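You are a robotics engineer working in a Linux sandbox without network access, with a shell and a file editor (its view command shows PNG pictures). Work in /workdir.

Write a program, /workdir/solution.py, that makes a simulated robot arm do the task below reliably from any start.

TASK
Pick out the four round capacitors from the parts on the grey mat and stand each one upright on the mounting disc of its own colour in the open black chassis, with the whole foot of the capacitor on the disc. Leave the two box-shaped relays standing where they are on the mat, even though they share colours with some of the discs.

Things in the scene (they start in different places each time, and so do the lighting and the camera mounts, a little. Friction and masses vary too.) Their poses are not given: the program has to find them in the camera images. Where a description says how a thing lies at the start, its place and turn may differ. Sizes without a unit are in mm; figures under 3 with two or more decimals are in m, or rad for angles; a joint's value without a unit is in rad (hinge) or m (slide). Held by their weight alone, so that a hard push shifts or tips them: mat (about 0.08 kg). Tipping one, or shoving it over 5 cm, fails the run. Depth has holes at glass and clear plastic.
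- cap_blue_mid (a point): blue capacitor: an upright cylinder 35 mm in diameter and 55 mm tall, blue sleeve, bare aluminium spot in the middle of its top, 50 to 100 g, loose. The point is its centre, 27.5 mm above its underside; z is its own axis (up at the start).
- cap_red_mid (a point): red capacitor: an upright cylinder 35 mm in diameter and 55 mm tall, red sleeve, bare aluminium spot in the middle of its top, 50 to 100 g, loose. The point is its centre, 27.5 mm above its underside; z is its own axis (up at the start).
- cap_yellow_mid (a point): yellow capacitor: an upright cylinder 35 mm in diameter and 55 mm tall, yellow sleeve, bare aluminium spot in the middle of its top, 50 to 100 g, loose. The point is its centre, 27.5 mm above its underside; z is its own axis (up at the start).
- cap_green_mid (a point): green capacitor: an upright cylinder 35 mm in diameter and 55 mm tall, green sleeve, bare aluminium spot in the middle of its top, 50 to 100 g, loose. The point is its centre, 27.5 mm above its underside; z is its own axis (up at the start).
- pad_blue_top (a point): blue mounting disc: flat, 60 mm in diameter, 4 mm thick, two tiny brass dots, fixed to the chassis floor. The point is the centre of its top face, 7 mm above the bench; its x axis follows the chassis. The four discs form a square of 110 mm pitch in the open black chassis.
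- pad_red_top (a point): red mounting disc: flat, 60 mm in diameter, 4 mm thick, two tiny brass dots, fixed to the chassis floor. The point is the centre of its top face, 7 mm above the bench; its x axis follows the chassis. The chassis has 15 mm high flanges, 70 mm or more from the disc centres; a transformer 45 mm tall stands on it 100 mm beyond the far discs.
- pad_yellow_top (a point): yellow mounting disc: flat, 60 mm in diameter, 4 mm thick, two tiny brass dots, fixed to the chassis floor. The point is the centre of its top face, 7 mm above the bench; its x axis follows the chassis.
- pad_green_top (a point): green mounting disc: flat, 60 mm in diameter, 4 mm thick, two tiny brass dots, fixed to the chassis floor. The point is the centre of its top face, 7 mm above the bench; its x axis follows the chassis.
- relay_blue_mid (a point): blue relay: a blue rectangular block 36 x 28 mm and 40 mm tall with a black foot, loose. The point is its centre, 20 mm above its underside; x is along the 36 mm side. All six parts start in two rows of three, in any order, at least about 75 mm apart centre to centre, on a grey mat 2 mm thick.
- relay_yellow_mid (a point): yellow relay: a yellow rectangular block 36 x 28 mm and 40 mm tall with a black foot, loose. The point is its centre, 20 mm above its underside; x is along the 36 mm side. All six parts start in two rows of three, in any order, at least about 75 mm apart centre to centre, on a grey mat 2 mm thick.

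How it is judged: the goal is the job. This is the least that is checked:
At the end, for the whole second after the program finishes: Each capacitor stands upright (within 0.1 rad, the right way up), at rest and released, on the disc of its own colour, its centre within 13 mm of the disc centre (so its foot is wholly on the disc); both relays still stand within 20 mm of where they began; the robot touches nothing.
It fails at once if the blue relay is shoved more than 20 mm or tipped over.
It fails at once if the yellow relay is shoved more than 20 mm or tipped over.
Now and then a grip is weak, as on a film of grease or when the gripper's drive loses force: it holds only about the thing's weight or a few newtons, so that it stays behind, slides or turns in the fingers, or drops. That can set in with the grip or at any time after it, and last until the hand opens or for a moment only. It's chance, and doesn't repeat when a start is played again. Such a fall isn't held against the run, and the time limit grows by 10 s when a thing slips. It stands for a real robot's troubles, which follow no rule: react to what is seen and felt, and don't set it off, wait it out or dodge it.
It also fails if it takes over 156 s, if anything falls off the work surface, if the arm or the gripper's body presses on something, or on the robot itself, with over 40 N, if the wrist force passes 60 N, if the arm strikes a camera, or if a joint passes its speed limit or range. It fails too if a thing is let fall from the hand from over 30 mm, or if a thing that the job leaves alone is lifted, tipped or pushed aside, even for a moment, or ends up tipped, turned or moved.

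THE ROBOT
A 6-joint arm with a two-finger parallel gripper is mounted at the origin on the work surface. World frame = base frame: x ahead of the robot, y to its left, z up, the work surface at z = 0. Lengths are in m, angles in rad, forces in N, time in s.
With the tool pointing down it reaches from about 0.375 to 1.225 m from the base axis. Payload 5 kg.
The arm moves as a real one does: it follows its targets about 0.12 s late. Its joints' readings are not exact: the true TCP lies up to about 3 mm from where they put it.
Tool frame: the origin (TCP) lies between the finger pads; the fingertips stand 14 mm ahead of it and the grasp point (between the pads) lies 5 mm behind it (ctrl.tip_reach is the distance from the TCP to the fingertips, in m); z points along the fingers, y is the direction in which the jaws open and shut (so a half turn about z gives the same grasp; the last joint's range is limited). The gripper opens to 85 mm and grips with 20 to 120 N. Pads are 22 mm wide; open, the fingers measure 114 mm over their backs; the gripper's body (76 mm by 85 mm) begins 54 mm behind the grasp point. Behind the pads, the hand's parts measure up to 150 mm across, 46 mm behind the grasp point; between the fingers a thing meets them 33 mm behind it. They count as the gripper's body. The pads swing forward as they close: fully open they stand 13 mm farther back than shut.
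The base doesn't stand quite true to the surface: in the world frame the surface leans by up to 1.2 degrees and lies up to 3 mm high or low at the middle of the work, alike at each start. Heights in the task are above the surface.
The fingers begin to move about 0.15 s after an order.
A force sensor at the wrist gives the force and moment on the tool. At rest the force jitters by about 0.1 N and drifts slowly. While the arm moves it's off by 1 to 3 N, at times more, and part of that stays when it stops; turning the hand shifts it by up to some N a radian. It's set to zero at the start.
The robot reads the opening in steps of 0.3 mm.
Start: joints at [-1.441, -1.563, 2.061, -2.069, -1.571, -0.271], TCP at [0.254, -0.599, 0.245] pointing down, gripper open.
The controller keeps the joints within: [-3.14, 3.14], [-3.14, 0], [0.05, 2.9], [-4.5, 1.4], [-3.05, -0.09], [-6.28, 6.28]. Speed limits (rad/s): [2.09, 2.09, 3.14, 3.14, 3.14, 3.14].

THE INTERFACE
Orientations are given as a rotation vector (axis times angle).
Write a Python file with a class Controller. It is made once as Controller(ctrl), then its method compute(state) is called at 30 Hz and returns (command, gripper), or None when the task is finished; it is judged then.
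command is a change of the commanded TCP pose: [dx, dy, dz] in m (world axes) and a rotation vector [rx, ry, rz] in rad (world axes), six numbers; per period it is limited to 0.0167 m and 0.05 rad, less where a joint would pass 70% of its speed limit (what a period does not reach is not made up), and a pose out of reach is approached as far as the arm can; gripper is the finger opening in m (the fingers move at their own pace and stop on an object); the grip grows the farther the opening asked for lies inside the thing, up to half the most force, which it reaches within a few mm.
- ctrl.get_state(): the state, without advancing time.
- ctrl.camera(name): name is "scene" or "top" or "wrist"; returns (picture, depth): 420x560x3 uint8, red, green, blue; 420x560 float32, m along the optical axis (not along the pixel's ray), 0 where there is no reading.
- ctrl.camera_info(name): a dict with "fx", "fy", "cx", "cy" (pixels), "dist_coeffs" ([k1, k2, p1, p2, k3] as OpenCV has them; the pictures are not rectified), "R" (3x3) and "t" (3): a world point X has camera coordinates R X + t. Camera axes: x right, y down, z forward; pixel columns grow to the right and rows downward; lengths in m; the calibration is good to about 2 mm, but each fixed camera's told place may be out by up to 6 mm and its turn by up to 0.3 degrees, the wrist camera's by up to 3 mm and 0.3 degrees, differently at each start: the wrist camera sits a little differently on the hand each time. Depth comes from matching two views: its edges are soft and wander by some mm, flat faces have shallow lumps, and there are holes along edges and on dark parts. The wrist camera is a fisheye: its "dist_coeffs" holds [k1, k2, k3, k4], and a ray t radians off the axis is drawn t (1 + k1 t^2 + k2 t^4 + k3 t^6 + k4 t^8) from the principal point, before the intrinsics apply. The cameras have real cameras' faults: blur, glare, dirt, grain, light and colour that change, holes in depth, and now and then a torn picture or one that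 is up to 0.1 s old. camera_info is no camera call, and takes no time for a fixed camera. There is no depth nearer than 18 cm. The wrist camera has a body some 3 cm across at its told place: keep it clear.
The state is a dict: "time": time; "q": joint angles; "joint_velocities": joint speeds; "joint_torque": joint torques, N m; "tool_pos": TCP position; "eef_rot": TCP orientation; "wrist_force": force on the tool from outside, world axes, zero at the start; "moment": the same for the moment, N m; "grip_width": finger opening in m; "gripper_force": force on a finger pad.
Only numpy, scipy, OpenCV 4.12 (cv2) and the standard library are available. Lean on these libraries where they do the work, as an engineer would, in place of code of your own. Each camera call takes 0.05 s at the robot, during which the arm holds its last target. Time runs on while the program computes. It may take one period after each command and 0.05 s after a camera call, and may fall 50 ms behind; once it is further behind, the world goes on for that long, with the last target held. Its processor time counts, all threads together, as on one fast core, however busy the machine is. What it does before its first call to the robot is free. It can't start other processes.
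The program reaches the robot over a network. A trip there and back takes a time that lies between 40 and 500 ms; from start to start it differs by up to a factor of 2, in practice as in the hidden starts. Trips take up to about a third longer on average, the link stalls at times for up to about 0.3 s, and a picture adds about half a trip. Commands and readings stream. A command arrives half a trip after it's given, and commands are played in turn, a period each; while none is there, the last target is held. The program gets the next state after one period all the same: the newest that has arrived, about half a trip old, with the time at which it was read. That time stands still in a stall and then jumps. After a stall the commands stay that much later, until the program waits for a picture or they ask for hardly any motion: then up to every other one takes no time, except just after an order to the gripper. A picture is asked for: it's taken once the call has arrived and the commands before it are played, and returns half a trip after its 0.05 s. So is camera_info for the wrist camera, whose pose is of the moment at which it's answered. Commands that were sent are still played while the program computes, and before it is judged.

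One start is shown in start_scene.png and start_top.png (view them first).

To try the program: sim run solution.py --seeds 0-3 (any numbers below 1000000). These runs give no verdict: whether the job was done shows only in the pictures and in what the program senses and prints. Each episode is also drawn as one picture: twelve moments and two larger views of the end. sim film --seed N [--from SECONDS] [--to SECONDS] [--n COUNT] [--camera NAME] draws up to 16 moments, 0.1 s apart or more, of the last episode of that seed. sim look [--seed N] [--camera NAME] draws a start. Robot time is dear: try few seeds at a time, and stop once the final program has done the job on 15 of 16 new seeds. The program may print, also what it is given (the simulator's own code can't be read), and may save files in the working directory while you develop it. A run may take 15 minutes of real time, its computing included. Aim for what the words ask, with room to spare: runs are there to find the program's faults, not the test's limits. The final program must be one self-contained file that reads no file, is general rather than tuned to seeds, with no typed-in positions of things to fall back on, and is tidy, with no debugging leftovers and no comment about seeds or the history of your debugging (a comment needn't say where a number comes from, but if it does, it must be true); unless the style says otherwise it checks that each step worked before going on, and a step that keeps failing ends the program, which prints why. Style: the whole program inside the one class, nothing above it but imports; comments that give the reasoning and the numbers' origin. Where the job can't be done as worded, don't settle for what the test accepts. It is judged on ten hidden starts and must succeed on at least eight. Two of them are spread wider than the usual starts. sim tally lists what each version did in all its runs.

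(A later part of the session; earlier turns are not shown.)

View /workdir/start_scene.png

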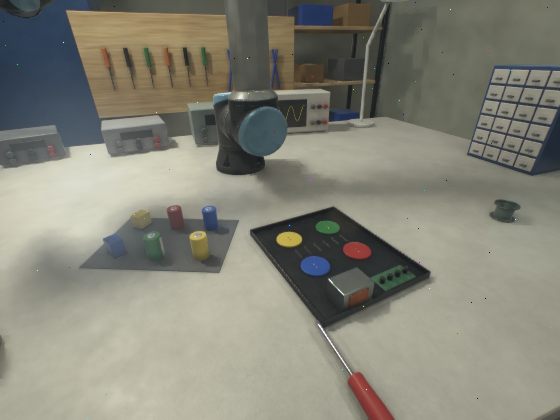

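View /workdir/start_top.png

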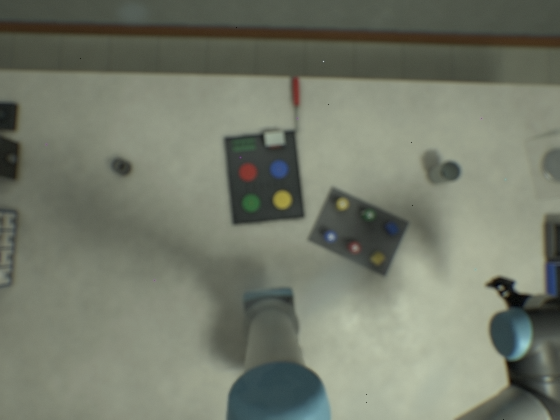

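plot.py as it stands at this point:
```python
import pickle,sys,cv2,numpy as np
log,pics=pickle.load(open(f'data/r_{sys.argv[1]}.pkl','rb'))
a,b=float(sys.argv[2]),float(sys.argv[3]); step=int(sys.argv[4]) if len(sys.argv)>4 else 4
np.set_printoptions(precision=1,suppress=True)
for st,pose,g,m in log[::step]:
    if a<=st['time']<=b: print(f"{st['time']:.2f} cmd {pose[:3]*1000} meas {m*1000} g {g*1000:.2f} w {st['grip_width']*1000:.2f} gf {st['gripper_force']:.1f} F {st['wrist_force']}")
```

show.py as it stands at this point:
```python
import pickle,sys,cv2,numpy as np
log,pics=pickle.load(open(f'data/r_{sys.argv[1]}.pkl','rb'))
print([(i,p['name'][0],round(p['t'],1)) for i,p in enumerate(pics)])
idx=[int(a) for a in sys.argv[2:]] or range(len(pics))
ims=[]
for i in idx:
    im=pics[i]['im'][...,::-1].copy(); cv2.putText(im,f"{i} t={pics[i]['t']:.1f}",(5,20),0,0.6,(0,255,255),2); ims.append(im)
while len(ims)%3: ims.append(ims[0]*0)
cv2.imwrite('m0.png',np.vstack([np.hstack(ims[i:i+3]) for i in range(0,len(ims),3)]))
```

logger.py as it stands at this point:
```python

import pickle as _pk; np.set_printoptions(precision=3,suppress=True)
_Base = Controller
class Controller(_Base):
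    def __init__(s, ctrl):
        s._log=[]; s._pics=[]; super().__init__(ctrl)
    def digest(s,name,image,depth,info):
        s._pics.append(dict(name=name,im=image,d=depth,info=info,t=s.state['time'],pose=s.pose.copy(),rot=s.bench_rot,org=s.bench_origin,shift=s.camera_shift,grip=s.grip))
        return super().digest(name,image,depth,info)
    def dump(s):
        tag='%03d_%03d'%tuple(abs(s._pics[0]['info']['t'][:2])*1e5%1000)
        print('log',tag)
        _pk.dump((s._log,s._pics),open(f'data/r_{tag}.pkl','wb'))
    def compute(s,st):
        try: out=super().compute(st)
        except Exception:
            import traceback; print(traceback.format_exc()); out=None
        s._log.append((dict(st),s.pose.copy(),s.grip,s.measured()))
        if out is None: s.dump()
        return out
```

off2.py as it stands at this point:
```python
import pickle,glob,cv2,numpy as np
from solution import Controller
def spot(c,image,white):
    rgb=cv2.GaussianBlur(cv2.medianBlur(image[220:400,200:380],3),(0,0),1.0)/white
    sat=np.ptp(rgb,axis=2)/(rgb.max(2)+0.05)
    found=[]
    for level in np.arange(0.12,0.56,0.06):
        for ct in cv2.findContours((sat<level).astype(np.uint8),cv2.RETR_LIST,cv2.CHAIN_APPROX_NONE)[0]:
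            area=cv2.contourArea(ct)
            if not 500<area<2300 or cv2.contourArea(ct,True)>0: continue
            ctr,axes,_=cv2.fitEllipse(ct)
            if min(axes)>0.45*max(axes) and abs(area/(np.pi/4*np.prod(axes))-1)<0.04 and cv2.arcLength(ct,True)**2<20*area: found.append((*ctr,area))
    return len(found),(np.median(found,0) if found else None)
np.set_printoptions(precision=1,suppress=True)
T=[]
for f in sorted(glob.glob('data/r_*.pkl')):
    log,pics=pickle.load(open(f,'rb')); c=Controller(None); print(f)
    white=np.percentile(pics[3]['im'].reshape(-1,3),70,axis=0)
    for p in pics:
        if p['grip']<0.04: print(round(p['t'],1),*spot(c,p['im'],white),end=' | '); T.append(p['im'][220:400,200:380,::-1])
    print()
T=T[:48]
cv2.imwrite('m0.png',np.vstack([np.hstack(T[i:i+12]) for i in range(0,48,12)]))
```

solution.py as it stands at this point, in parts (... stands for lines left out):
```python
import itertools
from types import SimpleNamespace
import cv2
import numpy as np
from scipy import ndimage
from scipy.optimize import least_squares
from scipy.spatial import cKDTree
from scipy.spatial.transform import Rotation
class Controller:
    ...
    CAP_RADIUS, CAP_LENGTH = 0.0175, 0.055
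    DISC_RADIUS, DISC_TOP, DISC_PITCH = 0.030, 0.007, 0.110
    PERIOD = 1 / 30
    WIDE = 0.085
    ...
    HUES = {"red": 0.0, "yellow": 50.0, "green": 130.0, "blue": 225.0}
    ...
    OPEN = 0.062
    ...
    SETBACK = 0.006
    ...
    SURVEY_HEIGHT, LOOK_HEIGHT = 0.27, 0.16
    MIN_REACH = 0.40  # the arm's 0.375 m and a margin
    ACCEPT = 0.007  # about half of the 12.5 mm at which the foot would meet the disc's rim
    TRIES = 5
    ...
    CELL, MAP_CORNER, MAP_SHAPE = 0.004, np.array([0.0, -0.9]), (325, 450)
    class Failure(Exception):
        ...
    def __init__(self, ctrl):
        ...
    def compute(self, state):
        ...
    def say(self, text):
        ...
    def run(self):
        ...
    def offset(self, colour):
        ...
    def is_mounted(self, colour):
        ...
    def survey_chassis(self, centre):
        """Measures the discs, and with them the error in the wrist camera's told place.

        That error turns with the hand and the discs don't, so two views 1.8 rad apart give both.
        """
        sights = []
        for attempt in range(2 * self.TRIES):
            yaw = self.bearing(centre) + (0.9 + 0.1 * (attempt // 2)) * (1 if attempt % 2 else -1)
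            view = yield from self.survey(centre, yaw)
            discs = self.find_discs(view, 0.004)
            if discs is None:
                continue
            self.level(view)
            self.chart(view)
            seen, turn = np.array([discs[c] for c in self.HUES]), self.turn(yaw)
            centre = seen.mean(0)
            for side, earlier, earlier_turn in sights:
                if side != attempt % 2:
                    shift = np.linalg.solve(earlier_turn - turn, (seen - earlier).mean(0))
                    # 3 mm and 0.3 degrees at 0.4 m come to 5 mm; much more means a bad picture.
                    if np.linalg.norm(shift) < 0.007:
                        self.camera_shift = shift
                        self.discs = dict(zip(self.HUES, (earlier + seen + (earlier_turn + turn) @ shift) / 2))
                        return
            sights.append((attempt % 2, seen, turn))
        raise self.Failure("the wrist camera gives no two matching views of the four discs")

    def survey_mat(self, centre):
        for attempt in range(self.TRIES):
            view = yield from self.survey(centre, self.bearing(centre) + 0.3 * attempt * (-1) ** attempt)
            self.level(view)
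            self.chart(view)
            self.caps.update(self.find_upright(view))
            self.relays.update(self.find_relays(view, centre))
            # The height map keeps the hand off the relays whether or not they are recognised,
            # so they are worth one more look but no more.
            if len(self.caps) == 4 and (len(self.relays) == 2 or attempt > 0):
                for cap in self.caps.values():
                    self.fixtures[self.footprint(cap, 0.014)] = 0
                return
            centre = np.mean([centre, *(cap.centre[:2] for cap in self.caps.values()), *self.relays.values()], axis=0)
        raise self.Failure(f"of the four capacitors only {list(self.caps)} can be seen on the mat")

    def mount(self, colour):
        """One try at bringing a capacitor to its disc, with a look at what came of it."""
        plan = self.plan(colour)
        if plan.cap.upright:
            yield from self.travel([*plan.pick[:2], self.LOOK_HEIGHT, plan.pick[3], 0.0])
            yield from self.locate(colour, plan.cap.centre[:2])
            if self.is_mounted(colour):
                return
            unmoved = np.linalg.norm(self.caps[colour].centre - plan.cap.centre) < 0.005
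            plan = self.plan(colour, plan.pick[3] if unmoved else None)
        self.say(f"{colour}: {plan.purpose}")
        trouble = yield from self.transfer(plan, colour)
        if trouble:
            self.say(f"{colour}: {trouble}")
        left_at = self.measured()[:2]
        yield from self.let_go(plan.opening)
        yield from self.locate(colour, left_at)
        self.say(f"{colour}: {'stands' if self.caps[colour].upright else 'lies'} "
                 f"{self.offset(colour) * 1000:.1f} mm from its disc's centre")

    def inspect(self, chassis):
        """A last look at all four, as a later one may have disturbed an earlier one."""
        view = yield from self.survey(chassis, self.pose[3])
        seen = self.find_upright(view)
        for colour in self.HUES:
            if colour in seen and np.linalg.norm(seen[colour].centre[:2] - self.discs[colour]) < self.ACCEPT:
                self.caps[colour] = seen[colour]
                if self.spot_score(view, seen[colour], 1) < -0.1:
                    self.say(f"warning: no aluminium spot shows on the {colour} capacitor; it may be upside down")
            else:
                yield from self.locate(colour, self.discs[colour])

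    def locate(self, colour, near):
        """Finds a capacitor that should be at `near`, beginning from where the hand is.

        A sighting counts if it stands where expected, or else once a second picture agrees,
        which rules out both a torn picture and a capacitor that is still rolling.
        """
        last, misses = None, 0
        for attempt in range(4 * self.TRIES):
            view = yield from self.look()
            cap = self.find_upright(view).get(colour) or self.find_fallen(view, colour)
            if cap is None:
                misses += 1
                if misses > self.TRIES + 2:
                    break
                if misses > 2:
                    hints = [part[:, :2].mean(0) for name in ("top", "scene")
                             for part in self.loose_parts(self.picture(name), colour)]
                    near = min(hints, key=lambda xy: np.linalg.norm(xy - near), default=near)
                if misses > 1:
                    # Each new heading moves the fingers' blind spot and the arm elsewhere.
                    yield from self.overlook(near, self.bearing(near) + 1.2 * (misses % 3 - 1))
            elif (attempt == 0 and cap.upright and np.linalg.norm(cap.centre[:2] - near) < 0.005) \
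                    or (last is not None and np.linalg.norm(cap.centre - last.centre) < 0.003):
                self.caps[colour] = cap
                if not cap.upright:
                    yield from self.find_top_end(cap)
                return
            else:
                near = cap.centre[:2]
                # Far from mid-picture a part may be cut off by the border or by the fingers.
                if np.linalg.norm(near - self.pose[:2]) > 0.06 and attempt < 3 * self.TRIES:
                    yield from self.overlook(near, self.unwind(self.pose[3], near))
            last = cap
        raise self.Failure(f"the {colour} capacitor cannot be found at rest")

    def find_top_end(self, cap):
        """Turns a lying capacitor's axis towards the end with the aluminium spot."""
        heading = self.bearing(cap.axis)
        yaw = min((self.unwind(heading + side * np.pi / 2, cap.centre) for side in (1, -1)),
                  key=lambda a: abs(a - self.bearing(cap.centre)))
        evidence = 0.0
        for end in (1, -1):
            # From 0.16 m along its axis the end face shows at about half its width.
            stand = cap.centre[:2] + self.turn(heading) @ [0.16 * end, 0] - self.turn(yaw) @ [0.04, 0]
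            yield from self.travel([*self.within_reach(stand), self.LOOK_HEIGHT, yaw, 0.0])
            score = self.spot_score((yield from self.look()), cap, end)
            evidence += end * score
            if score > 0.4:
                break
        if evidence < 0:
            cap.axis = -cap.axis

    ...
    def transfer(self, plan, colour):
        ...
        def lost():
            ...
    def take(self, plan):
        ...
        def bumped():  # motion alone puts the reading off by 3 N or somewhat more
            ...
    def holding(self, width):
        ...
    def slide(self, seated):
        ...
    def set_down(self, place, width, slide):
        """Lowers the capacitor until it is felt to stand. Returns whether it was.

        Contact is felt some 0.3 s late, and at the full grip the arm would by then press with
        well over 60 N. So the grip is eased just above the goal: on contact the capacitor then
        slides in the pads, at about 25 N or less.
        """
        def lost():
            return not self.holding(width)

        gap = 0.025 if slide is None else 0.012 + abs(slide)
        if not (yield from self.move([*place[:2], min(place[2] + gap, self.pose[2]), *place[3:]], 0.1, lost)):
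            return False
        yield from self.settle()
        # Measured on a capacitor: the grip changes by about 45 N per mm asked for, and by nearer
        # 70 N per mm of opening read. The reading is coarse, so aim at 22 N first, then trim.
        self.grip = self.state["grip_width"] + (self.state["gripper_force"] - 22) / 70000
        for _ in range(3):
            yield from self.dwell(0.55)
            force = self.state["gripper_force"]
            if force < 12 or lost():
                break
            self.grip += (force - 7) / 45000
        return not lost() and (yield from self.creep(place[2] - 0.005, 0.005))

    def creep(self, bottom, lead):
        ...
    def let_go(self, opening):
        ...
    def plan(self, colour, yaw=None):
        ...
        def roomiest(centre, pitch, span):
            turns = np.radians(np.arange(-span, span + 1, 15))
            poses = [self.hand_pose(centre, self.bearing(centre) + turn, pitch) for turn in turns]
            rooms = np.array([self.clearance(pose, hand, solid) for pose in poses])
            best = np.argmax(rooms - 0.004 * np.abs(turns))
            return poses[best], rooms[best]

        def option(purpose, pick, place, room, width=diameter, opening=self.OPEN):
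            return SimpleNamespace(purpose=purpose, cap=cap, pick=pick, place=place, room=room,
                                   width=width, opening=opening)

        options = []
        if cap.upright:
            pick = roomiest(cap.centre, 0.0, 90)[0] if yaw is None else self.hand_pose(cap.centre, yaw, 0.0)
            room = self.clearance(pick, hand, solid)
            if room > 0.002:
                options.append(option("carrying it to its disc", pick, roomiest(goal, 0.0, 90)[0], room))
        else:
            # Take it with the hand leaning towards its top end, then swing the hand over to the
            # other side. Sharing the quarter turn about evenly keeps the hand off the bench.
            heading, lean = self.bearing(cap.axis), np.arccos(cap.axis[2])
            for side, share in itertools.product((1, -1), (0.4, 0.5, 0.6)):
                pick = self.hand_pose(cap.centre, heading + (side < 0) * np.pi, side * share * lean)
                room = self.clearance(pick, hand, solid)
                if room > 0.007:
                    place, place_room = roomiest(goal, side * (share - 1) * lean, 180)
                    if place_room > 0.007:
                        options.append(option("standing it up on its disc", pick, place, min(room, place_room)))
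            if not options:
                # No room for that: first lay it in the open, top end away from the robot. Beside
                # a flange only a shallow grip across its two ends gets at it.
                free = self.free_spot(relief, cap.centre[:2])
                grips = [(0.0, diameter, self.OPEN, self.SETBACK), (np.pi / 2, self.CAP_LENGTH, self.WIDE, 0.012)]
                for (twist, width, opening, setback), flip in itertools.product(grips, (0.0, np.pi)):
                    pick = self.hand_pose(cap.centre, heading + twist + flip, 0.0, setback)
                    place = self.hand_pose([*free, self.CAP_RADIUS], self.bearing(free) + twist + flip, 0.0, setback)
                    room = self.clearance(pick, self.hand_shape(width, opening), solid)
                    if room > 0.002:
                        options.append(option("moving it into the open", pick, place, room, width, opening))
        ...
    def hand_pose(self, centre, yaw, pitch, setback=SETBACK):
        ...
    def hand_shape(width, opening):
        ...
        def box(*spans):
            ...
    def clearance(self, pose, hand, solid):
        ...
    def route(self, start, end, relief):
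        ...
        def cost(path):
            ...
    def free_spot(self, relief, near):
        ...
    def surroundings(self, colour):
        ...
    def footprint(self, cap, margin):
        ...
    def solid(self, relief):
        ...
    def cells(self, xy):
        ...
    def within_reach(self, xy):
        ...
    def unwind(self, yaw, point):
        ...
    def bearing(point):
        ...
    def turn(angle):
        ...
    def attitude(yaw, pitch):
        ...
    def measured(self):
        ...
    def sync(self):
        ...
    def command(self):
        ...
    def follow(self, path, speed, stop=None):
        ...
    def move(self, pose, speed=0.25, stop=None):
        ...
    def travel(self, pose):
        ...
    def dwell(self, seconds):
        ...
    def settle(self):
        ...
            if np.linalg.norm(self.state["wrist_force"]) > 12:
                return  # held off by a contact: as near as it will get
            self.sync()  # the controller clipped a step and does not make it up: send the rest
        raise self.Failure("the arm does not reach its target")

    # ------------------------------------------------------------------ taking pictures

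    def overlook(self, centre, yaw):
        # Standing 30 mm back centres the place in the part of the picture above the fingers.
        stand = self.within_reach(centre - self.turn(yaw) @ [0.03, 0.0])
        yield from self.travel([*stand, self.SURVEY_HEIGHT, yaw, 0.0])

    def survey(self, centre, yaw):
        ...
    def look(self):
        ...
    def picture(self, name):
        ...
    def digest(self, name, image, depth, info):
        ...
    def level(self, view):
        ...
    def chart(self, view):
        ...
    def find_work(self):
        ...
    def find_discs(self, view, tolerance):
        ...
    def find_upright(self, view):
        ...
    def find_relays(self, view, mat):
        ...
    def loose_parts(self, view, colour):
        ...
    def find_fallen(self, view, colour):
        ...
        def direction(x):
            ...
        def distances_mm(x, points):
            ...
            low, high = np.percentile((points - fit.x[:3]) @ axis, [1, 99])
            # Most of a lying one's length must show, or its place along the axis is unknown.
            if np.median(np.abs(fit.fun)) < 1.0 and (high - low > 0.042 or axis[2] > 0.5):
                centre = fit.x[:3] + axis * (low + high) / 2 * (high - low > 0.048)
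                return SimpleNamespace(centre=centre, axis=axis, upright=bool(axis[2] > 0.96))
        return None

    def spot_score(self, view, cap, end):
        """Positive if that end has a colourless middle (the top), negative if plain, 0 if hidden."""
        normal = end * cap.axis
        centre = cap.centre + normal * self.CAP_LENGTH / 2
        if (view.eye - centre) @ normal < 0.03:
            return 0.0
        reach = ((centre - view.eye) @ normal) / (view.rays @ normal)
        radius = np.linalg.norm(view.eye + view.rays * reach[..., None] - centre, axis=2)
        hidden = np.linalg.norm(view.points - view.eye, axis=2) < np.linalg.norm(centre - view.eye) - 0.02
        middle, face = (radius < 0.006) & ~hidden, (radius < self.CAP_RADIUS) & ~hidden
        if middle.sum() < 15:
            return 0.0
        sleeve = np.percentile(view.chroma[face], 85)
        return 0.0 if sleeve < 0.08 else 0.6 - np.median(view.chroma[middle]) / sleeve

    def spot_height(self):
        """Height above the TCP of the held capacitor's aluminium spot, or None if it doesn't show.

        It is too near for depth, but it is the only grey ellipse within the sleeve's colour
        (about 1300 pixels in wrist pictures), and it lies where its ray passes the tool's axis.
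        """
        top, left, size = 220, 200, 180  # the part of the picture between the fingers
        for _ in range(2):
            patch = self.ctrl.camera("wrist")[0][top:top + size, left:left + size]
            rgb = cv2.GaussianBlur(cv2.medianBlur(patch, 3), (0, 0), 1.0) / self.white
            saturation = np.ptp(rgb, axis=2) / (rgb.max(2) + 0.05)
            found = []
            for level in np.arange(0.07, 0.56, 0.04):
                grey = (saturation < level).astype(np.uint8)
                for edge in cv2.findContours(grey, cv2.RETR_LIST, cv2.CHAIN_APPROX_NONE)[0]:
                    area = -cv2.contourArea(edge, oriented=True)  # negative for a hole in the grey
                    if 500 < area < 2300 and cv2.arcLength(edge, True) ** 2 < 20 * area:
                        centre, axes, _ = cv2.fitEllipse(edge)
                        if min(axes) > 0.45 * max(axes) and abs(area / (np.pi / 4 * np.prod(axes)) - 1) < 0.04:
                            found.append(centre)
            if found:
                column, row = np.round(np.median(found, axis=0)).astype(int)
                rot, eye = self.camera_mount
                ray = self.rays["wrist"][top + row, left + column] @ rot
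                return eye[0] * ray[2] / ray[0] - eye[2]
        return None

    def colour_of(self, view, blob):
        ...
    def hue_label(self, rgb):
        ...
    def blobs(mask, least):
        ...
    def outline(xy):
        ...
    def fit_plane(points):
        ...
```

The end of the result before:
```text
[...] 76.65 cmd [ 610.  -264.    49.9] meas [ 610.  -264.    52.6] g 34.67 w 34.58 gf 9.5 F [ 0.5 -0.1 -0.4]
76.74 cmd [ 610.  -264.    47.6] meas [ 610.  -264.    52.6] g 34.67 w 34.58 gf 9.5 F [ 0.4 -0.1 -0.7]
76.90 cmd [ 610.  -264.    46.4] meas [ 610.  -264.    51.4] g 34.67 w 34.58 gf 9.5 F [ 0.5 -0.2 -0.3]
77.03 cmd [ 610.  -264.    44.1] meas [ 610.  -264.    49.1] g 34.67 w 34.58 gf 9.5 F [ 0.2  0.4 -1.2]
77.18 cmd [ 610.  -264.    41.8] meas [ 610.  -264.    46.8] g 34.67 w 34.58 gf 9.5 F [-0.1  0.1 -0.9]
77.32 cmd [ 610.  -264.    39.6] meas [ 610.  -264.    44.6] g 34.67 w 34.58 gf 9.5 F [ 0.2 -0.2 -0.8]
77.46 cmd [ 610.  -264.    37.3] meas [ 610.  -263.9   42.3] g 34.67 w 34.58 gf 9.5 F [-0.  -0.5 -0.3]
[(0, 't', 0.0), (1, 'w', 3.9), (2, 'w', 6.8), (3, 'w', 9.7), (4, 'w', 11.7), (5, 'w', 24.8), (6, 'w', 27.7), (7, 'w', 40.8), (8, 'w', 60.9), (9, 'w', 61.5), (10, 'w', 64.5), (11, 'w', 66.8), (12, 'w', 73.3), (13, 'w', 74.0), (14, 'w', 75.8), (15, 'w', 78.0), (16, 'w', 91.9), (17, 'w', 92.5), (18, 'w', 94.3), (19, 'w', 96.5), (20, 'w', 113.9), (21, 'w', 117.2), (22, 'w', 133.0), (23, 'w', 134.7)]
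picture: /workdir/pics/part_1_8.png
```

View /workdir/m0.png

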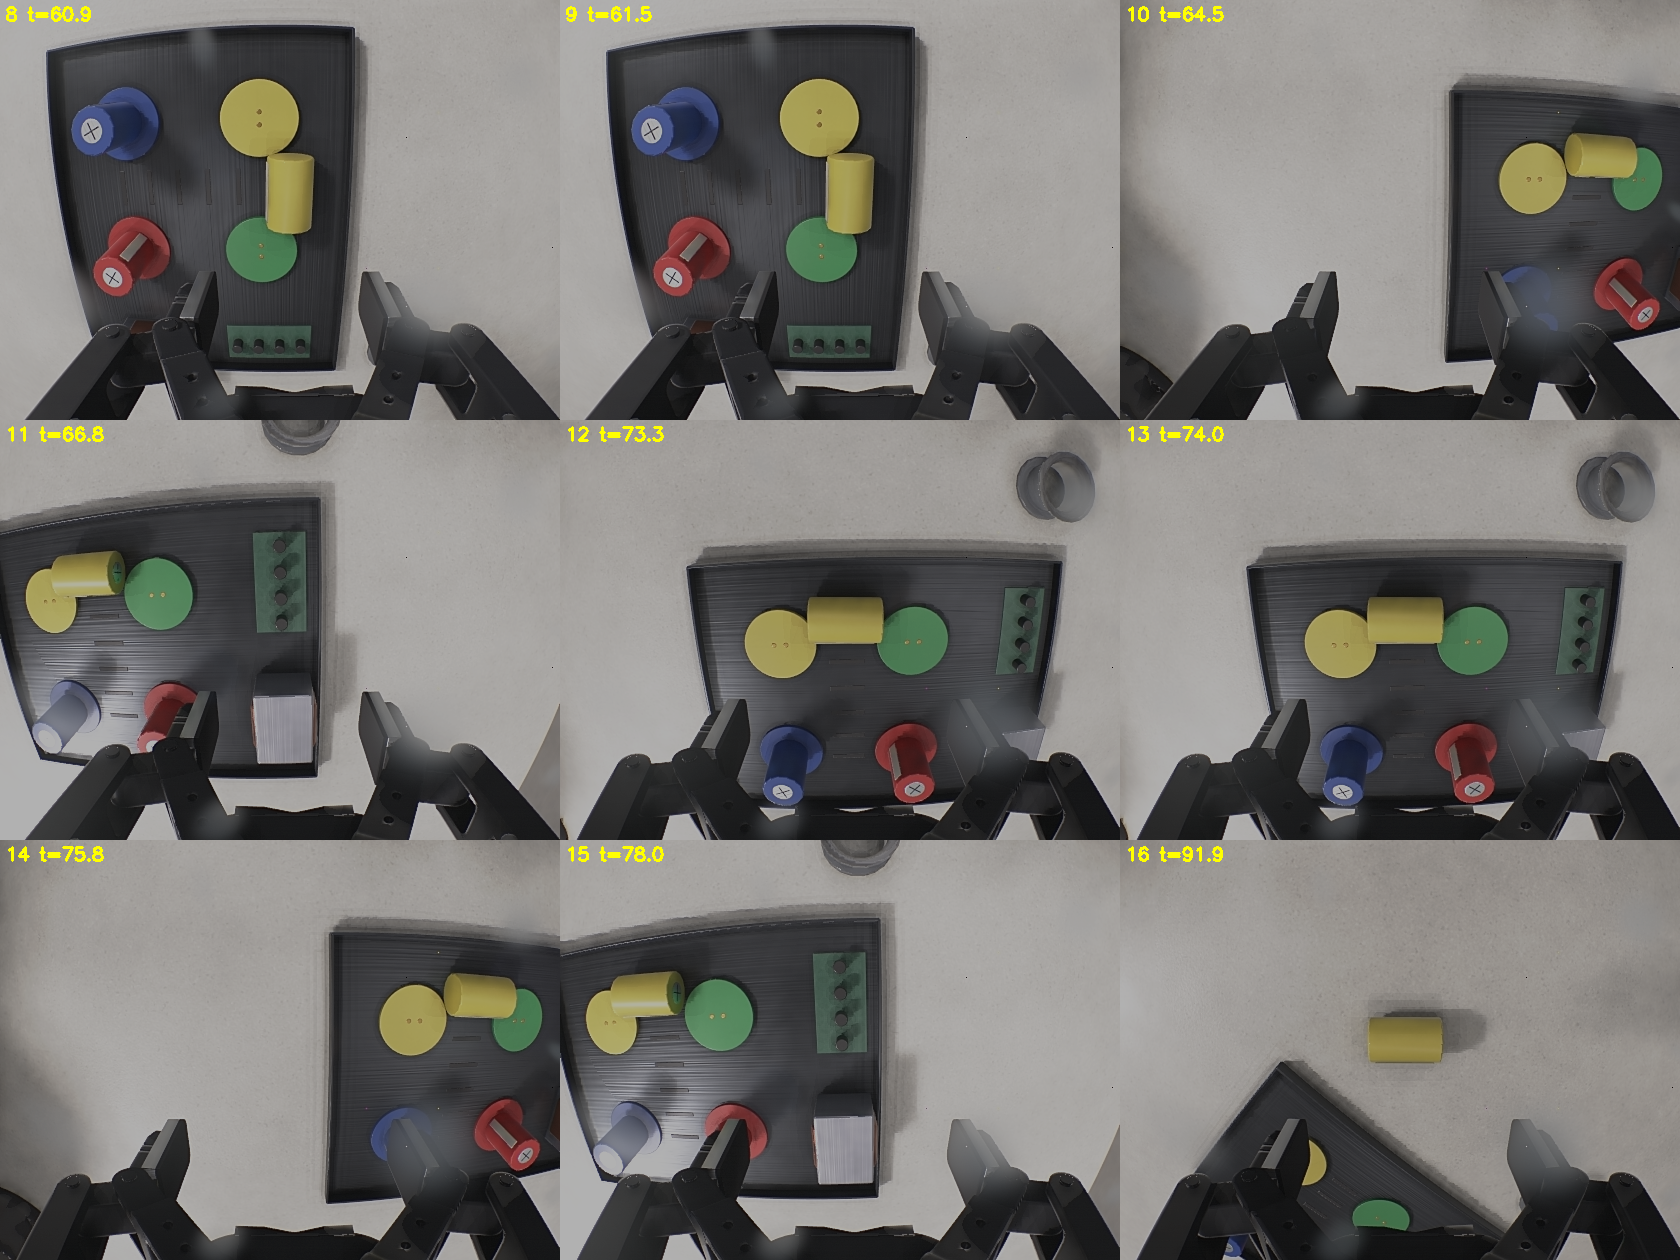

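```bash
cd /workdir; python3 - <<'E'
s=open('solution.py').read()
def rep(a,b):
    global s
    assert s.count(a)==1,a
    s=s.replace(a,b)
def between(a,b,new):
    global s
    i=s.index(a); j=s.index(b,i)
    s=s[:i]+new+s[j:]
between("    def spot_score(","    def spot_height(",'''    def spot_score(self, view, cap, end):
        """Positive if that end's middle differs from its rim (the top), negative if plain, 0 if hidden.

        The spot mirrors its surroundings, so it need not look grey: any difference counts.
        """
        normal = end * cap.axis
        centre = cap.centre + normal * self.CAP_LENGTH / 2
        if (view.eye - centre) @ normal < 0.03:
            return 0.0
        reach = ((centre - view.eye) @ normal) / (view.rays @ normal)
        radius = np.linalg.norm(view.eye + view.rays * reach[..., None] - centre, axis=2)
        hidden = np.linalg.norm(view.points - view.eye, axis=2) < np.linalg.norm(centre - view.eye) - 0.02
        middle, rim = (radius < 0.006) & ~hidden, (np.abs(radius - 0.0135) < 0.002) & ~hidden
        if min(middle.sum(), rim.sum()) < 15:
            return 0.0
        sleeve = np.median(view.rgb[rim], axis=0)
        return np.linalg.norm(view.rgb[middle] - sleeve, axis=1).mean() / np.linalg.norm(sleeve) - 0.2

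''')
rep('''            yaw = self.bearing(centre) + (0.9 + 0.1 * (attempt // 2)) * (1 if attempt % 2 else -1)
            view = yield from self.survey(centre, yaw)''','''            yaw = self.bearing(centre) + (0.9 if attempt % 2 else -0.9)
            view = yield from self.survey(centre, yaw, attempt // 2)''')
rep("self.survey(centre, self.bearing(centre) + 0.3 * attempt * (-1) ** attempt)","self.survey(centre, self.bearing(centre), attempt)")
between("    def overlook(","    def look(",'''    def overlook(self, centre, yaw, retry=0):
        """Goes to see a place from above. Retries stand aside, which moves glare and dirt off it."""
        aside = (0.0, 0.09, -0.09, 0.16, -0.16)[retry % 5]
        # Standing 30 mm back centres the place in the part of the picture above the fingers.
        stand = self.within_reach(centre - self.turn(yaw) @ [0.03, aside])
        yield from self.travel([*stand, self.SURVEY_HEIGHT, yaw, 0.0])

    def survey(self, centre, yaw, retry=0):
        yield from self.overlook(centre, yaw, retry)
        return (yield from self.look())

''')
rep("self.bearing(near) + 1.2 * (misses % 3 - 1))","self.bearing(near) + 1.2 * ((misses - 1) % 3 - 1), misses - 2)")
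rep('''                self.caps[colour] = cap
                if not cap.upright:
                    yield from self.find_top_end(cap)
                return''','''                known, self.caps[colour] = self.caps[colour], cap
                if not cap.upright:
                    if not known.upright and np.linalg.norm(cap.centre - known.centre) < 0.015 \\
                            and abs(cap.axis @ known.axis) > 0.9:
                        cap.axis = cap.axis * np.sign(cap.axis @ known.axis)  # it lies as it was left
                    else:
                        yield from self.find_top_end(cap)
                return''')
rep('''            self.say(f"{colour}: {trouble}")
''','''            self.say(f"{colour}: {trouble}")
        elif plan.outcome is not None:
            self.caps[colour] = plan.outcome
''')
rep('''opening=self.OPEN):
            return SimpleNamespace(purpose=purpose, cap=cap, pick=pick, place=place, room=room,
                                   width=width, opening=opening)''','''opening=self.OPEN, outcome=None):
            return SimpleNamespace(purpose=purpose, cap=cap, pick=pick, place=place, room=room,
                                   width=width, opening=opening, outcome=outcome)''')
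rep('''                grips = [''','''                laid = SimpleNamespace(centre=np.array([*free, self.CAP_RADIUS]), upright=False,
                                       axis=np.array([*free, 0.0]) / np.linalg.norm(free))
                grips = [''')
rep("self.hand_pose([*free, self.CAP_RADIUS], self","self.hand_pose(laid.centre, self")
rep("pick, place, room, width, opening))","pick, place, room, width, opening, laid))")
rep("(force - 7) / 45000","(force - 5) / 45000")
rep("slides in the pads, at about 25 N or less.","slides in the pads, and the wrist feels about 30 N at most.")
open('solution.py','w').write(s)
E
cat > off3.py <<'E'
import pickle,glob,numpy as np,types
from solution import Controller
np.set_printoptions(precision=3,suppress=True)
def views(tag):
    log,pics=pickle.load(open(f'data/r_{tag}.pkl','rb'))
    c=Controller(types.SimpleNamespace(camera_info=lambda n:dict(R=np.eye(3),t=np.ones(3))))
    for p in pics:
        c.pose=p['pose'];c.bench_rot=p['rot'];c.bench_origin=p['org'];c.camera_shift=p['shift']
        if p['name']=='wrist' and p['grip']>0.05: yield c,p,c.digest(p['name'],p['im'],p['d'],p['info'])
if __name__=='__main__':
  for tag,col,t0 in (('685_666','blue',26),('212_754','yellow',60),('821_795','red',25)):
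    cap=None
    for c,p,v in views(tag):
        if p['t']<t0: continue
        f=c.find_fallen(v,col); 
        if f is not None and not f.upright and (cap is None or np.linalg.norm(f.centre-cap.centre)>0.01): cap=f
        if cap: print(tag,round(p['t'],1),None if f is None else (f.centre,f.axis),[round(float(c.spot_score(v,cap,e)),2) for e in (1,-1)])
  sc=[]
  for f in glob.glob('data/r_*.pkl'):
    for c,p,v in views(f[7:14]):
        sc+=[(c.spot_score(v,k,1)) for k in c.find_upright(v).values()]
  print(len(sc),np.percentile(sc,[0,1,5,25,50]))
E
python3 off3.py
```

```text
685_666 26.2 (array([0.717, 0.111, 0.017]), array([-0.217, -0.976,  0.006])) [0.0, -0.07]
685_666 26.8 (array([0.717, 0.111, 0.017]), array([-0.221, -0.975,  0.006])) [0.0, -0.06]
685_666 27.3 (array([0.717, 0.111, 0.017]), array([-0.22 , -0.975,  0.006])) [0.0, -0.06]
685_666 29.6 (array([0.716, 0.11 , 0.017]), array([0.213, 0.977, 0.011])) [0.0, 0.0]
685_666 30.1 (array([0.716, 0.11 , 0.017]), array([0.219, 0.976, 0.006])) [0.0, 0.0]
685_666 32.1 (array([0.717, 0.11 , 0.017]), array([0.219, 0.976, 0.005])) [0.0, 0.1]
685_666 34.3 (array([0.716, 0.109, 0.017]), array([-0.216, -0.976,  0.002])) [-0.17, 0.0]
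685_666 53.8 (array([ 0.442, -0.115,  0.034]), array([ 0.009, -0.002,  1.   ])) [0.0, 0.0]
212_754 60.9 (array([0.502, 0.402, 0.02 ]), array([0.993, 0.119, 0.   ])) [0.0, -0.16]
212_754 61.5 (array([0.502, 0.402, 0.02 ]), array([-0.993, -0.115,  0.003])) [0.0, -0.16]
212_754 64.5 (array([0.503, 0.401, 0.02 ]), array([0.992, 0.129, 0.   ])) [0.0, -0.16]
212_754 66.8 (array([0.504, 0.403, 0.02 ]), array([-0.993, -0.12 ,  0.004])) [0.08, 0.0]
212_754 73.3 (array([0.502, 0.403, 0.02 ]), array([-0.994, -0.111,  0.004])) [0.0, 0.0]
212_754 74.0 (array([0.502, 0.403, 0.02 ]), array([-0.994, -0.111,  0.001])) [0.0, 0.0]
212_754 75.8 (array([0.501, 0.402, 0.02 ]), array([-0.993, -0.117,  0.004])) [0.0, -0.16]
212_754 78.0 (array([0.503, 0.403, 0.02 ]), array([-0.993, -0.121,  0.003])) [0.07, 0.0]
212_754 91.9 (array([0.419, 0.529, 0.017]), array([-0.623, -0.782,  0.005])) [0.0, 0.0]
212_754 92.5 (array([0.419, 0.529, 0.017]), array([-0.624, -0.781,  0.001])) [0.0, 0.0]
212_754 94.3 (array([0.419, 0.528, 0.017]), array([-0.604, -0.797,  0.001])) [-0.18, 0.0]
212_754 96.5 (array([0.42 , 0.53 , 0.017]), array([-0.617, -0.787,  0.011])) [0.0, 0.14]
212_754 113.9 (array([0.448, 0.372, 0.034]), array([ 0.001, -0.003,  1.   ])) [-0.2, 0.0]
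212_754 117.2 None [0.0, 0.0]
212_754 133.0 None [0.0, 0.0]
212_754 134.7 (array([0.447, 0.373, 0.035]), array([0.015, 0.011, 1.   ])) [0.0, 0.0]
821_795 25.6 (array([ 0.57 , -0.31 ,  0.017]), array([-0.505,  0.863,  0.001])) [-0.08, 0.0]
821_795 26.1 (array([ 0.57 , -0.311,  0.017]), array([-0.501,  0.866,  0.002])) [-0.08, 0.0]
821_795 28.8 (array([ 0.569, -0.311,  0.017]), array([ 0.501, -0.866,  0.   ])) [0.17, 0.0]
821_795 46.0 (array([ 0.601, -0.018,  0.034]), array([-0.001, -0.005,  1.   ])) [0.0, 0.0]
163 [-0.123  0.057  0.083  0.17   0.36 ]
```

```bash
cd /workdir; python3 - <<'E'
s=open('solution.py').read()
def rep(a,b):
    global s
    assert s.count(a)==1,a
    s=s.replace(a,b)
rep('''        return np.linalg.norm(view.rgb[middle] - sleeve, axis=1).mean() / np.linalg.norm(sleeve) - 0.2
''','''        # In wrist pictures a plain end gave under 0.05 and a top mostly 0.25 or more.
        return np.linalg.norm(view.rgb[middle] - sleeve, axis=1).mean() / np.linalg.norm(sleeve) - 0.13
''')
rep('''            score = self.spot_score((yield from self.look()), cap, end)
            evidence += end * score
            if score > 0.4:
                break
''','''            evidence += end * self.spot_score((yield from self.look()), cap, end)
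''')
rep("seen[colour], 1) < -0.1:","seen[colour], 1) < -0.08:")
open('solution.py','w').write(s)
E
cat > t_top.py <<'E'
_B2=Controller
class Controller(_B2):
    n=0
    def mount(s,colour):
        s.n+=1
        yield from super().mount(colour)
        if s.n>WHEN and s.is_mounted(colour): raise s.Failure('test over')
    def set_down(s,place,width,slide):
        if s.n!=WHEN: return (yield from super().set_down(place,width,slide))
        # let it go tilted from a low height while moving, so that it topples and rolls
        xy=place[:2] if ON_DISC else s.free_spot(s.fixtures,place[:2]*0.9+[0,-np.sign(place[1])*0.15])
        yaw=s.bearing(xy); side=s.turn(yaw)@[0,1.0]
        yield from s.move([*s.pose[:2],0.13,*s.pose[3:]])
        yield from s.move([*xy,0.13,yaw,0.7]); yield from s.move([*xy,0.058,yaw,0.7],0.1); yield from s.settle()
        t=[0]
        def st():
            t[0]+=1
            if t[0]==3: s.grip=0.062
            return False
        yield from s.follow([s.pose,s.pose+[*side*0.035,0,0,0]],0.15,st)
        s.say('TOPPLED'); return False
E
(cat solution.py logger.py; echo "WHEN=2;ON_DISC=True"; cat t_top.py) > dev.py; sim run dev.py --seeds 10; (cat solution.py logger.py; echo "WHEN=1;ON_DISC=False"; cat t_top.py) > dev.py; sim run dev.py --seeds 11
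```

```text
seed 10: ran (68.83 s, 1.34 s of it while the program computed)
  peaks (forces smoothed over 0.04 s; joint_speed as a share of its limit): {'wrist_N': 36.88, 'joint_speed': 0.43}
  printed:
      10.2 s  red: carrying it to its disc
      14.1 s  red: slipped out while being lifted
      15.7 s  red: stands 346.5 mm from its disc's centre
      16.6 s  red: carrying it to its disc
      27.4 s  TOPPLED
      27.4 s  red: was not felt to touch down
      34.8 s  red: lies 57.9 mm from its disc's centre
      34.8 s  red: moving it into the open
      50.9 s  red: lies 110.2 mm from its disc's centre
      50.9 s  red: standing it up on its disc
      67.0 s  red: stands 6.2 mm from its disc's centre
      67.0 s  giving up: test over
    log 792_666
seed 10 drawn, picture: /workdir/pics/film_13_10.png
1 run
seed 11: ran (50.98 s, 0.85 s of it while the program computed)
  peaks (forces smoothed over 0.04 s; joint_speed as a share of its limit): {'wrist_N': 20.71, 'joint_speed': 0.41}
  printed:
      11.6 s  blue: carrying it to its disc
      23.7 s  TOPPLED
      23.7 s  blue: was not felt to touch down
      31.9 s  blue: lies 166.8 mm from its disc's centre
      31.9 s  blue: standing it up on its disc
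      49.0 s  blue: stands 6.8 mm from its disc's centre
      49.0 s  giving up: test over
    log 232_679
seed 11 drawn, picture: /workdir/pics/film_14_11.png
1 run
```

```bash
cd /workdir; python3 plot.py 792_666 13 15 3; python3 plot.py 792_666 62.5 65 3;  python3 plot.py 792_666 42 48 8; python3 show.py 792_666 7 8 9 10 11 12 13 14 | cut -c1-400
```

View /workdir/pics/film_13_10.png

```text
13.38 cmd [ 395.  -143.5   35.9] meas [ 394.9 -143.5   35.7] g 28.00 w 34.84 gf 6.9 F [ 0.  -0.5  0.1]
13.48 cmd [ 395.  -143.5   38.6] meas [ 395.  -143.6   35.8] g 28.00 w 34.84 gf 6.9 F [ 0.2 -0.6  0.1]
13.57 cmd [ 395.  -143.5   46.3] meas [ 394.9 -143.5   35.8] g 28.00 w 34.84 gf 6.9 F [ 0.2 -0.5 -0.6]
13.68 cmd [ 395.  -143.5   57.5] meas [ 394.9 -143.5   36.9] g 28.00 w 34.84 gf 6.7 F [-0.4 -0.5 -1. ]
13.80 cmd [ 395.  -143.5   69.2] meas [ 394.8 -143.4   42.1] g 28.00 w 34.84 gf 5.8 F [-0.2 -1.  -1.8]
13.89 cmd [ 395.  -143.5   78.4] meas [ 394.9 -143.4   50.2] g 28.00 w 34.84 gf 4.5 F [ 0.3  0.6 -2. ]
13.99 cmd [ 395.  -143.5   82.6] meas [ 394.9 -143.5   61.2] g 28.00 w 34.58 gf 6.7 F [-1.2  0.5 -0.9]
14.09 cmd [ 395.  -143.5   83.2] meas [ 395.  -143.6   71.8] g 28.00 w 33.80 gf 6.8 F [-0.1 -0.4  0. ]
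14.19 cmd [ 395.  -143.5   83.2] meas [ 395.1 -143.7   79.2] g 62.00 w 28.08 gf 0.0 F [-0.1 -0.9  0.3]
14.29 cmd [ 395.  -143.5   83.2] meas [ 395.1 -143.7   82.4] g 62.00 w 28.08 gf 0.0 F [-0.4  0.2  0.4]
14.39 cmd [ 395.  -143.5   83.2] meas [ 395.  -143.6   83.1] g 62.00 w 28.08 gf 0.0 F [-0.5  0.1 -0.1]
14.47 cmd [ 395.  -143.5   83.2] meas [ 395.  -143.6   83.2] g 62.00 w 36.40 gf 0.0 F [-0.2 -0.2 -0.1]
14.59 cmd [ 395.  -143.5   83.2] meas [ 394.9 -143.6   83.2] g 62.00 w 54.86 gf 0.0 F [-0.2 -0.1 -0.3]
14.69 cmd [ 395.  -143.5   83.6] meas [ 395.  -143.5   83.3] g 62.00 w 61.88 gf 0.0 F [-0.3  0.  -0.2]
14.78 cmd [ 395.  -143.5   88.8] meas [ 395.  -143.5   83.3] g 62.00 w 61.88 gf 0.0 F [-0.3 -0.1 -0.4]
14.89 cmd [ 395.  -143.5  103.7] meas [ 394.9 -143.5   83.4] g 62.00 w 61.88 gf 0.0 F [-0.1 -0.  -0.6]
14.97 cmd [ 395.  -143.5  125.4] meas [ 394.8 -143.4   84.9] g 62.00 w 61.88 gf 0.0 F [ 0.3 -0.2 -1.1]
62.50 cmd [635.6 104.6  63. ] meas [635.5 104.6  63. ] g 34.65 w 34.58 gf 8.1 F [ 0.1 -0.3 -0.9]
62.60 cmd [635.6 104.6  62.4] meas [635.5 104.6  63. ] g 34.65 w 34.58 gf 8.1 F [ 0.  -0.4 -0.8]
62.71 cmd [635.6 104.6  60.4] meas [635.5 104.6  63. ] g 34.65 w 34.58 gf 8.1 F [ 0.1 -0.2 -0.8]
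62.80 cmd [635.6 104.6  58.4] meas [635.5 104.6  63. ] g 34.65 w 34.58 gf 8.1 F [ 0.1 -0.4 -0.7]
62.91 cmd [635.6 104.6  57. ] meas [635.5 104.6  62. ] g 34.65 w 34.58 gf 8.1 F [ 0.4  0.1 -0.8]
63.00 cmd [635.6 104.6  55.3] meas [635.5 104.6  60.3] g 34.65 w 34.58 gf 8.1 F [ 0.1 -0.6 -1. ]
63.11 cmd [635.6 104.6  53.3] meas [635.5 104.6  58.3] g 34.65 w 34.58 gf 8.1 F [-0.4 -0.5 -1.1]
63.19 cmd [635.6 104.6  52. ] meas [635.5 104.6  57. ] g 34.65 w 34.58 gf 8.1 F [ 0.  -0.3 -0.9]
63.29 cmd [635.6 104.6  50.4] meas [635.5 104.6  55.4] g 34.65 w 34.58 gf 8.1 F [-0.2 -0.2 -0.8]
63.38 cmd [635.6 104.6  48.9] meas [635.5 104.6  53.9] g 34.65 w 34.58 gf 8.1 F [-0.6 -0.6 -0.8]
63.50 cmd [635.6 104.6  46.9] meas [635.5 104.6  51.9] g 34.65 w 34.58 gf 8.1 F [ 0.8 -0.4 -1. ]
63.61 cmd [635.6 104.6  45.3] meas [635.5 104.6  50.3] g 34.65 w 34.58 gf 8.1 F [ 0.2 -0.3 -0.4]
63.71 cmd [635.6 104.6  43.9] meas [635.5 104.6  48.6] g 34.65 w 34.58 gf 8.1 F [ 0.   0.1 -0.8]
63.81 cmd [635.6 104.6  41.9] meas [635.5 104.6  46.8] g 34.65 w 34.58 gf 8.1 F [-0.3 -0.2 -0.6]
63.91 cmd [635.6 104.6  40.3] meas [635.5 104.6  45.3] g 34.65 w 34.58 gf 8.1 F [-0.   0.  -0.6]
64.01 cmd [635.6 104.6  38.7] meas [635.5 104.6  43.7] g 34.65 w 34.58 gf 8.3 F [-0.8 -0.1  1.6]
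64.11 cmd [635.6 104.6  43.9] meas [635.9 104.5  42.8] g 62.00 w 34.58 gf 9.2 F [-4.6  1.6 17.6]
64.20 cmd [635.6 104.6  43.9] meas [635.9 104.5  41.4] g 62.00 w 34.58 gf 9.2 F [-4.6  1.4 17.6]
64.31 cmd [635.6 104.6  43.9] meas [635.6 104.6  42. ] g 62.00 w 34.58 gf 8.0 F [-0.2  0.3 -1.3]
64.41 cmd [635.6 104.6  43.9] meas [635.6 104.6  43.5] g 62.00 w 42.90 gf 0.0 F [-0.1 -0.3  0.5]
64.49 cmd [635.6 104.6  43.9] meas [635.6 104.6  43.8] g 62.00 w 55.38 gf 0.0 F [-0.1 -0.3  0.1]
64.59 cmd [635.6 104.6  44.3] meas [635.6 104.6  43.9] g 62.00 w 61.88 gf 0.0 F [-0.1 -0.4  0.4]
64.70 cmd [635.6 104.6  49.9] meas [635.5 104.6  43.9] g 62.00 w 61.88 gf 0.0 F [-0.1 -0.4  0.3]
64.81 cmd [635.6 104.6  66. ] meas [635.5 104.6  44. ] g 62.00 w 61.88 gf 0.0 F [-0.1 -0.4  0.1]
64.91 cmd [635.6 104.6  89.5] meas [635.5 104.5  45.3] g 62.00 w 61.88 gf 0.0 F [ 0.2 -0.4 -0.6]
64.99 cmd [635.6 104.6 114.4] meas [635.4 104.5  50.8] g 62.00 w 61.88 gf 0.0 F [-0.6 -1.2 -1.8]
42.22 cmd [557.1 142.3  58.5] meas [557.1 142.2  82. ] g 48.00 w 53.82 gf 64.3 F [ 0.1 -0.4 -0.2]
42.45 cmd [557.1 142.3  54.5] meas [557.  142.2  61.5] g 48.00 w 53.82 gf 64.3 F [ 0.2 -0.4 -1.3]
42.73 cmd [557.1 142.3  54.5] meas [557.  142.2  54.5] g 54.42 w 53.82 gf 64.3 F [ 0.1 -0.5 -0.8]
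42.98 cmd [557.1 142.3  54.5] meas [557.1 142.3  54.5] g 54.42 w 54.60 gf 26.5 F [ 0.1 -0.3 -0.8]
43.27 cmd [557.1 142.3  54.5] meas [557.  142.2  54.5] g 54.86 w 54.60 gf 24.7 F [ 0.2 -0.4 -0.8]
43.54 cmd [557.1 142.3  54.5] meas [557.1 142.2  54.5] g 54.86 w 54.86 gf 11.9 F [ 0.1 -0.4 -0.8]
43.81 cmd [557.1 142.3  53.2] meas [557.1 142.3  54.5] g 54.86 w 54.86 gf 5.9 F [ 0.2 -0.4 -0.8]
44.07 cmd [557.1 142.3  48.3] meas [557.1 142.3  53.3] g 54.86 w 54.86 gf 5.9 F [-0.2 -0.3 -1.1]
44.34 cmd [557.1 142.3  43.4] meas [557.1 142.3  48.4] g 54.86 w 54.86 gf 5.9 F [-0.4 -0.7 -0.5]
44.61 cmd [557.1 142.3  38.5] meas [557.  142.3  43.5] g 54.86 w 54.86 gf 5.9 F [ 0.9 -0.2 -0.2]
44.88 cmd [557.1 142.3  33.9] meas [557.  142.3  38.7] g 54.86 w 54.86 gf 5.9 F [ 0.5 -0.5 -0.7]
45.13 cmd [557.1 142.3  36. ] meas [557.5 142.2  34.7] g 85.00 w 54.86 gf 12.4 F [-6.2 -0.8 23.2]
45.41 cmd [557.1 142.3  36. ] meas [557.2 142.3  35.5] g 85.00 w 60.84 gf 0.0 F [ 0.3 -0.4  0.1]
45.67 cmd [557.1 142.3  39.1] meas [557.1 142.3  36. ] g 85.00 w 85.02 gf 0.0 F [ 0.4 -0.3  0.1]
45.93 cmd [557.1 142.3  89.7] meas [556.9 142.2  39.4] g 85.00 w 85.02 gf 0.0 F [ 0.7  0.3 -0.4]
46.20 cmd [557.1 142.3 149.9] meas [557.2 142.2  85.3] g 85.00 w 85.02 gf 0.0 F [-0.9 -0.9 -0.6]
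46.48 cmd [557.1 142.3 160. ] meas [557.6 142.3 146.4] g 85.00 w 85.02 gf 0.0 F [ 0.8 -0.   2. ]
46.74 cmd [557.1 142.3 160. ] meas [557.3 142.3 159.9] g 85.00 w 85.02 gf 0.0 F [ 0.5 -0.6  0.2]
47.86 cmd [535. 138. 160.] meas [557.1 142.3 160. ] g 85.00 w 85.02 gf 0.0 F [ 0.5 -0.2  0. ]
[(0, 't', 0.0), (1, 'w', 3.3), (2, 'w', 6.3), (3, 'w', 8.8), (4, 'w', 10.2), (5, 'w', 15.7), (6, 'w', 16.6), (7, 'w', 29.8), (8, 'w', 30.3), (9, 'w', 32.8), (10, 'w', 34.8), (11, 'w', 46.7), (12, 'w', 47.2), (13, 'w', 48.9), (14, 'w', 50.9), (15, 'w', 67.0)]
```

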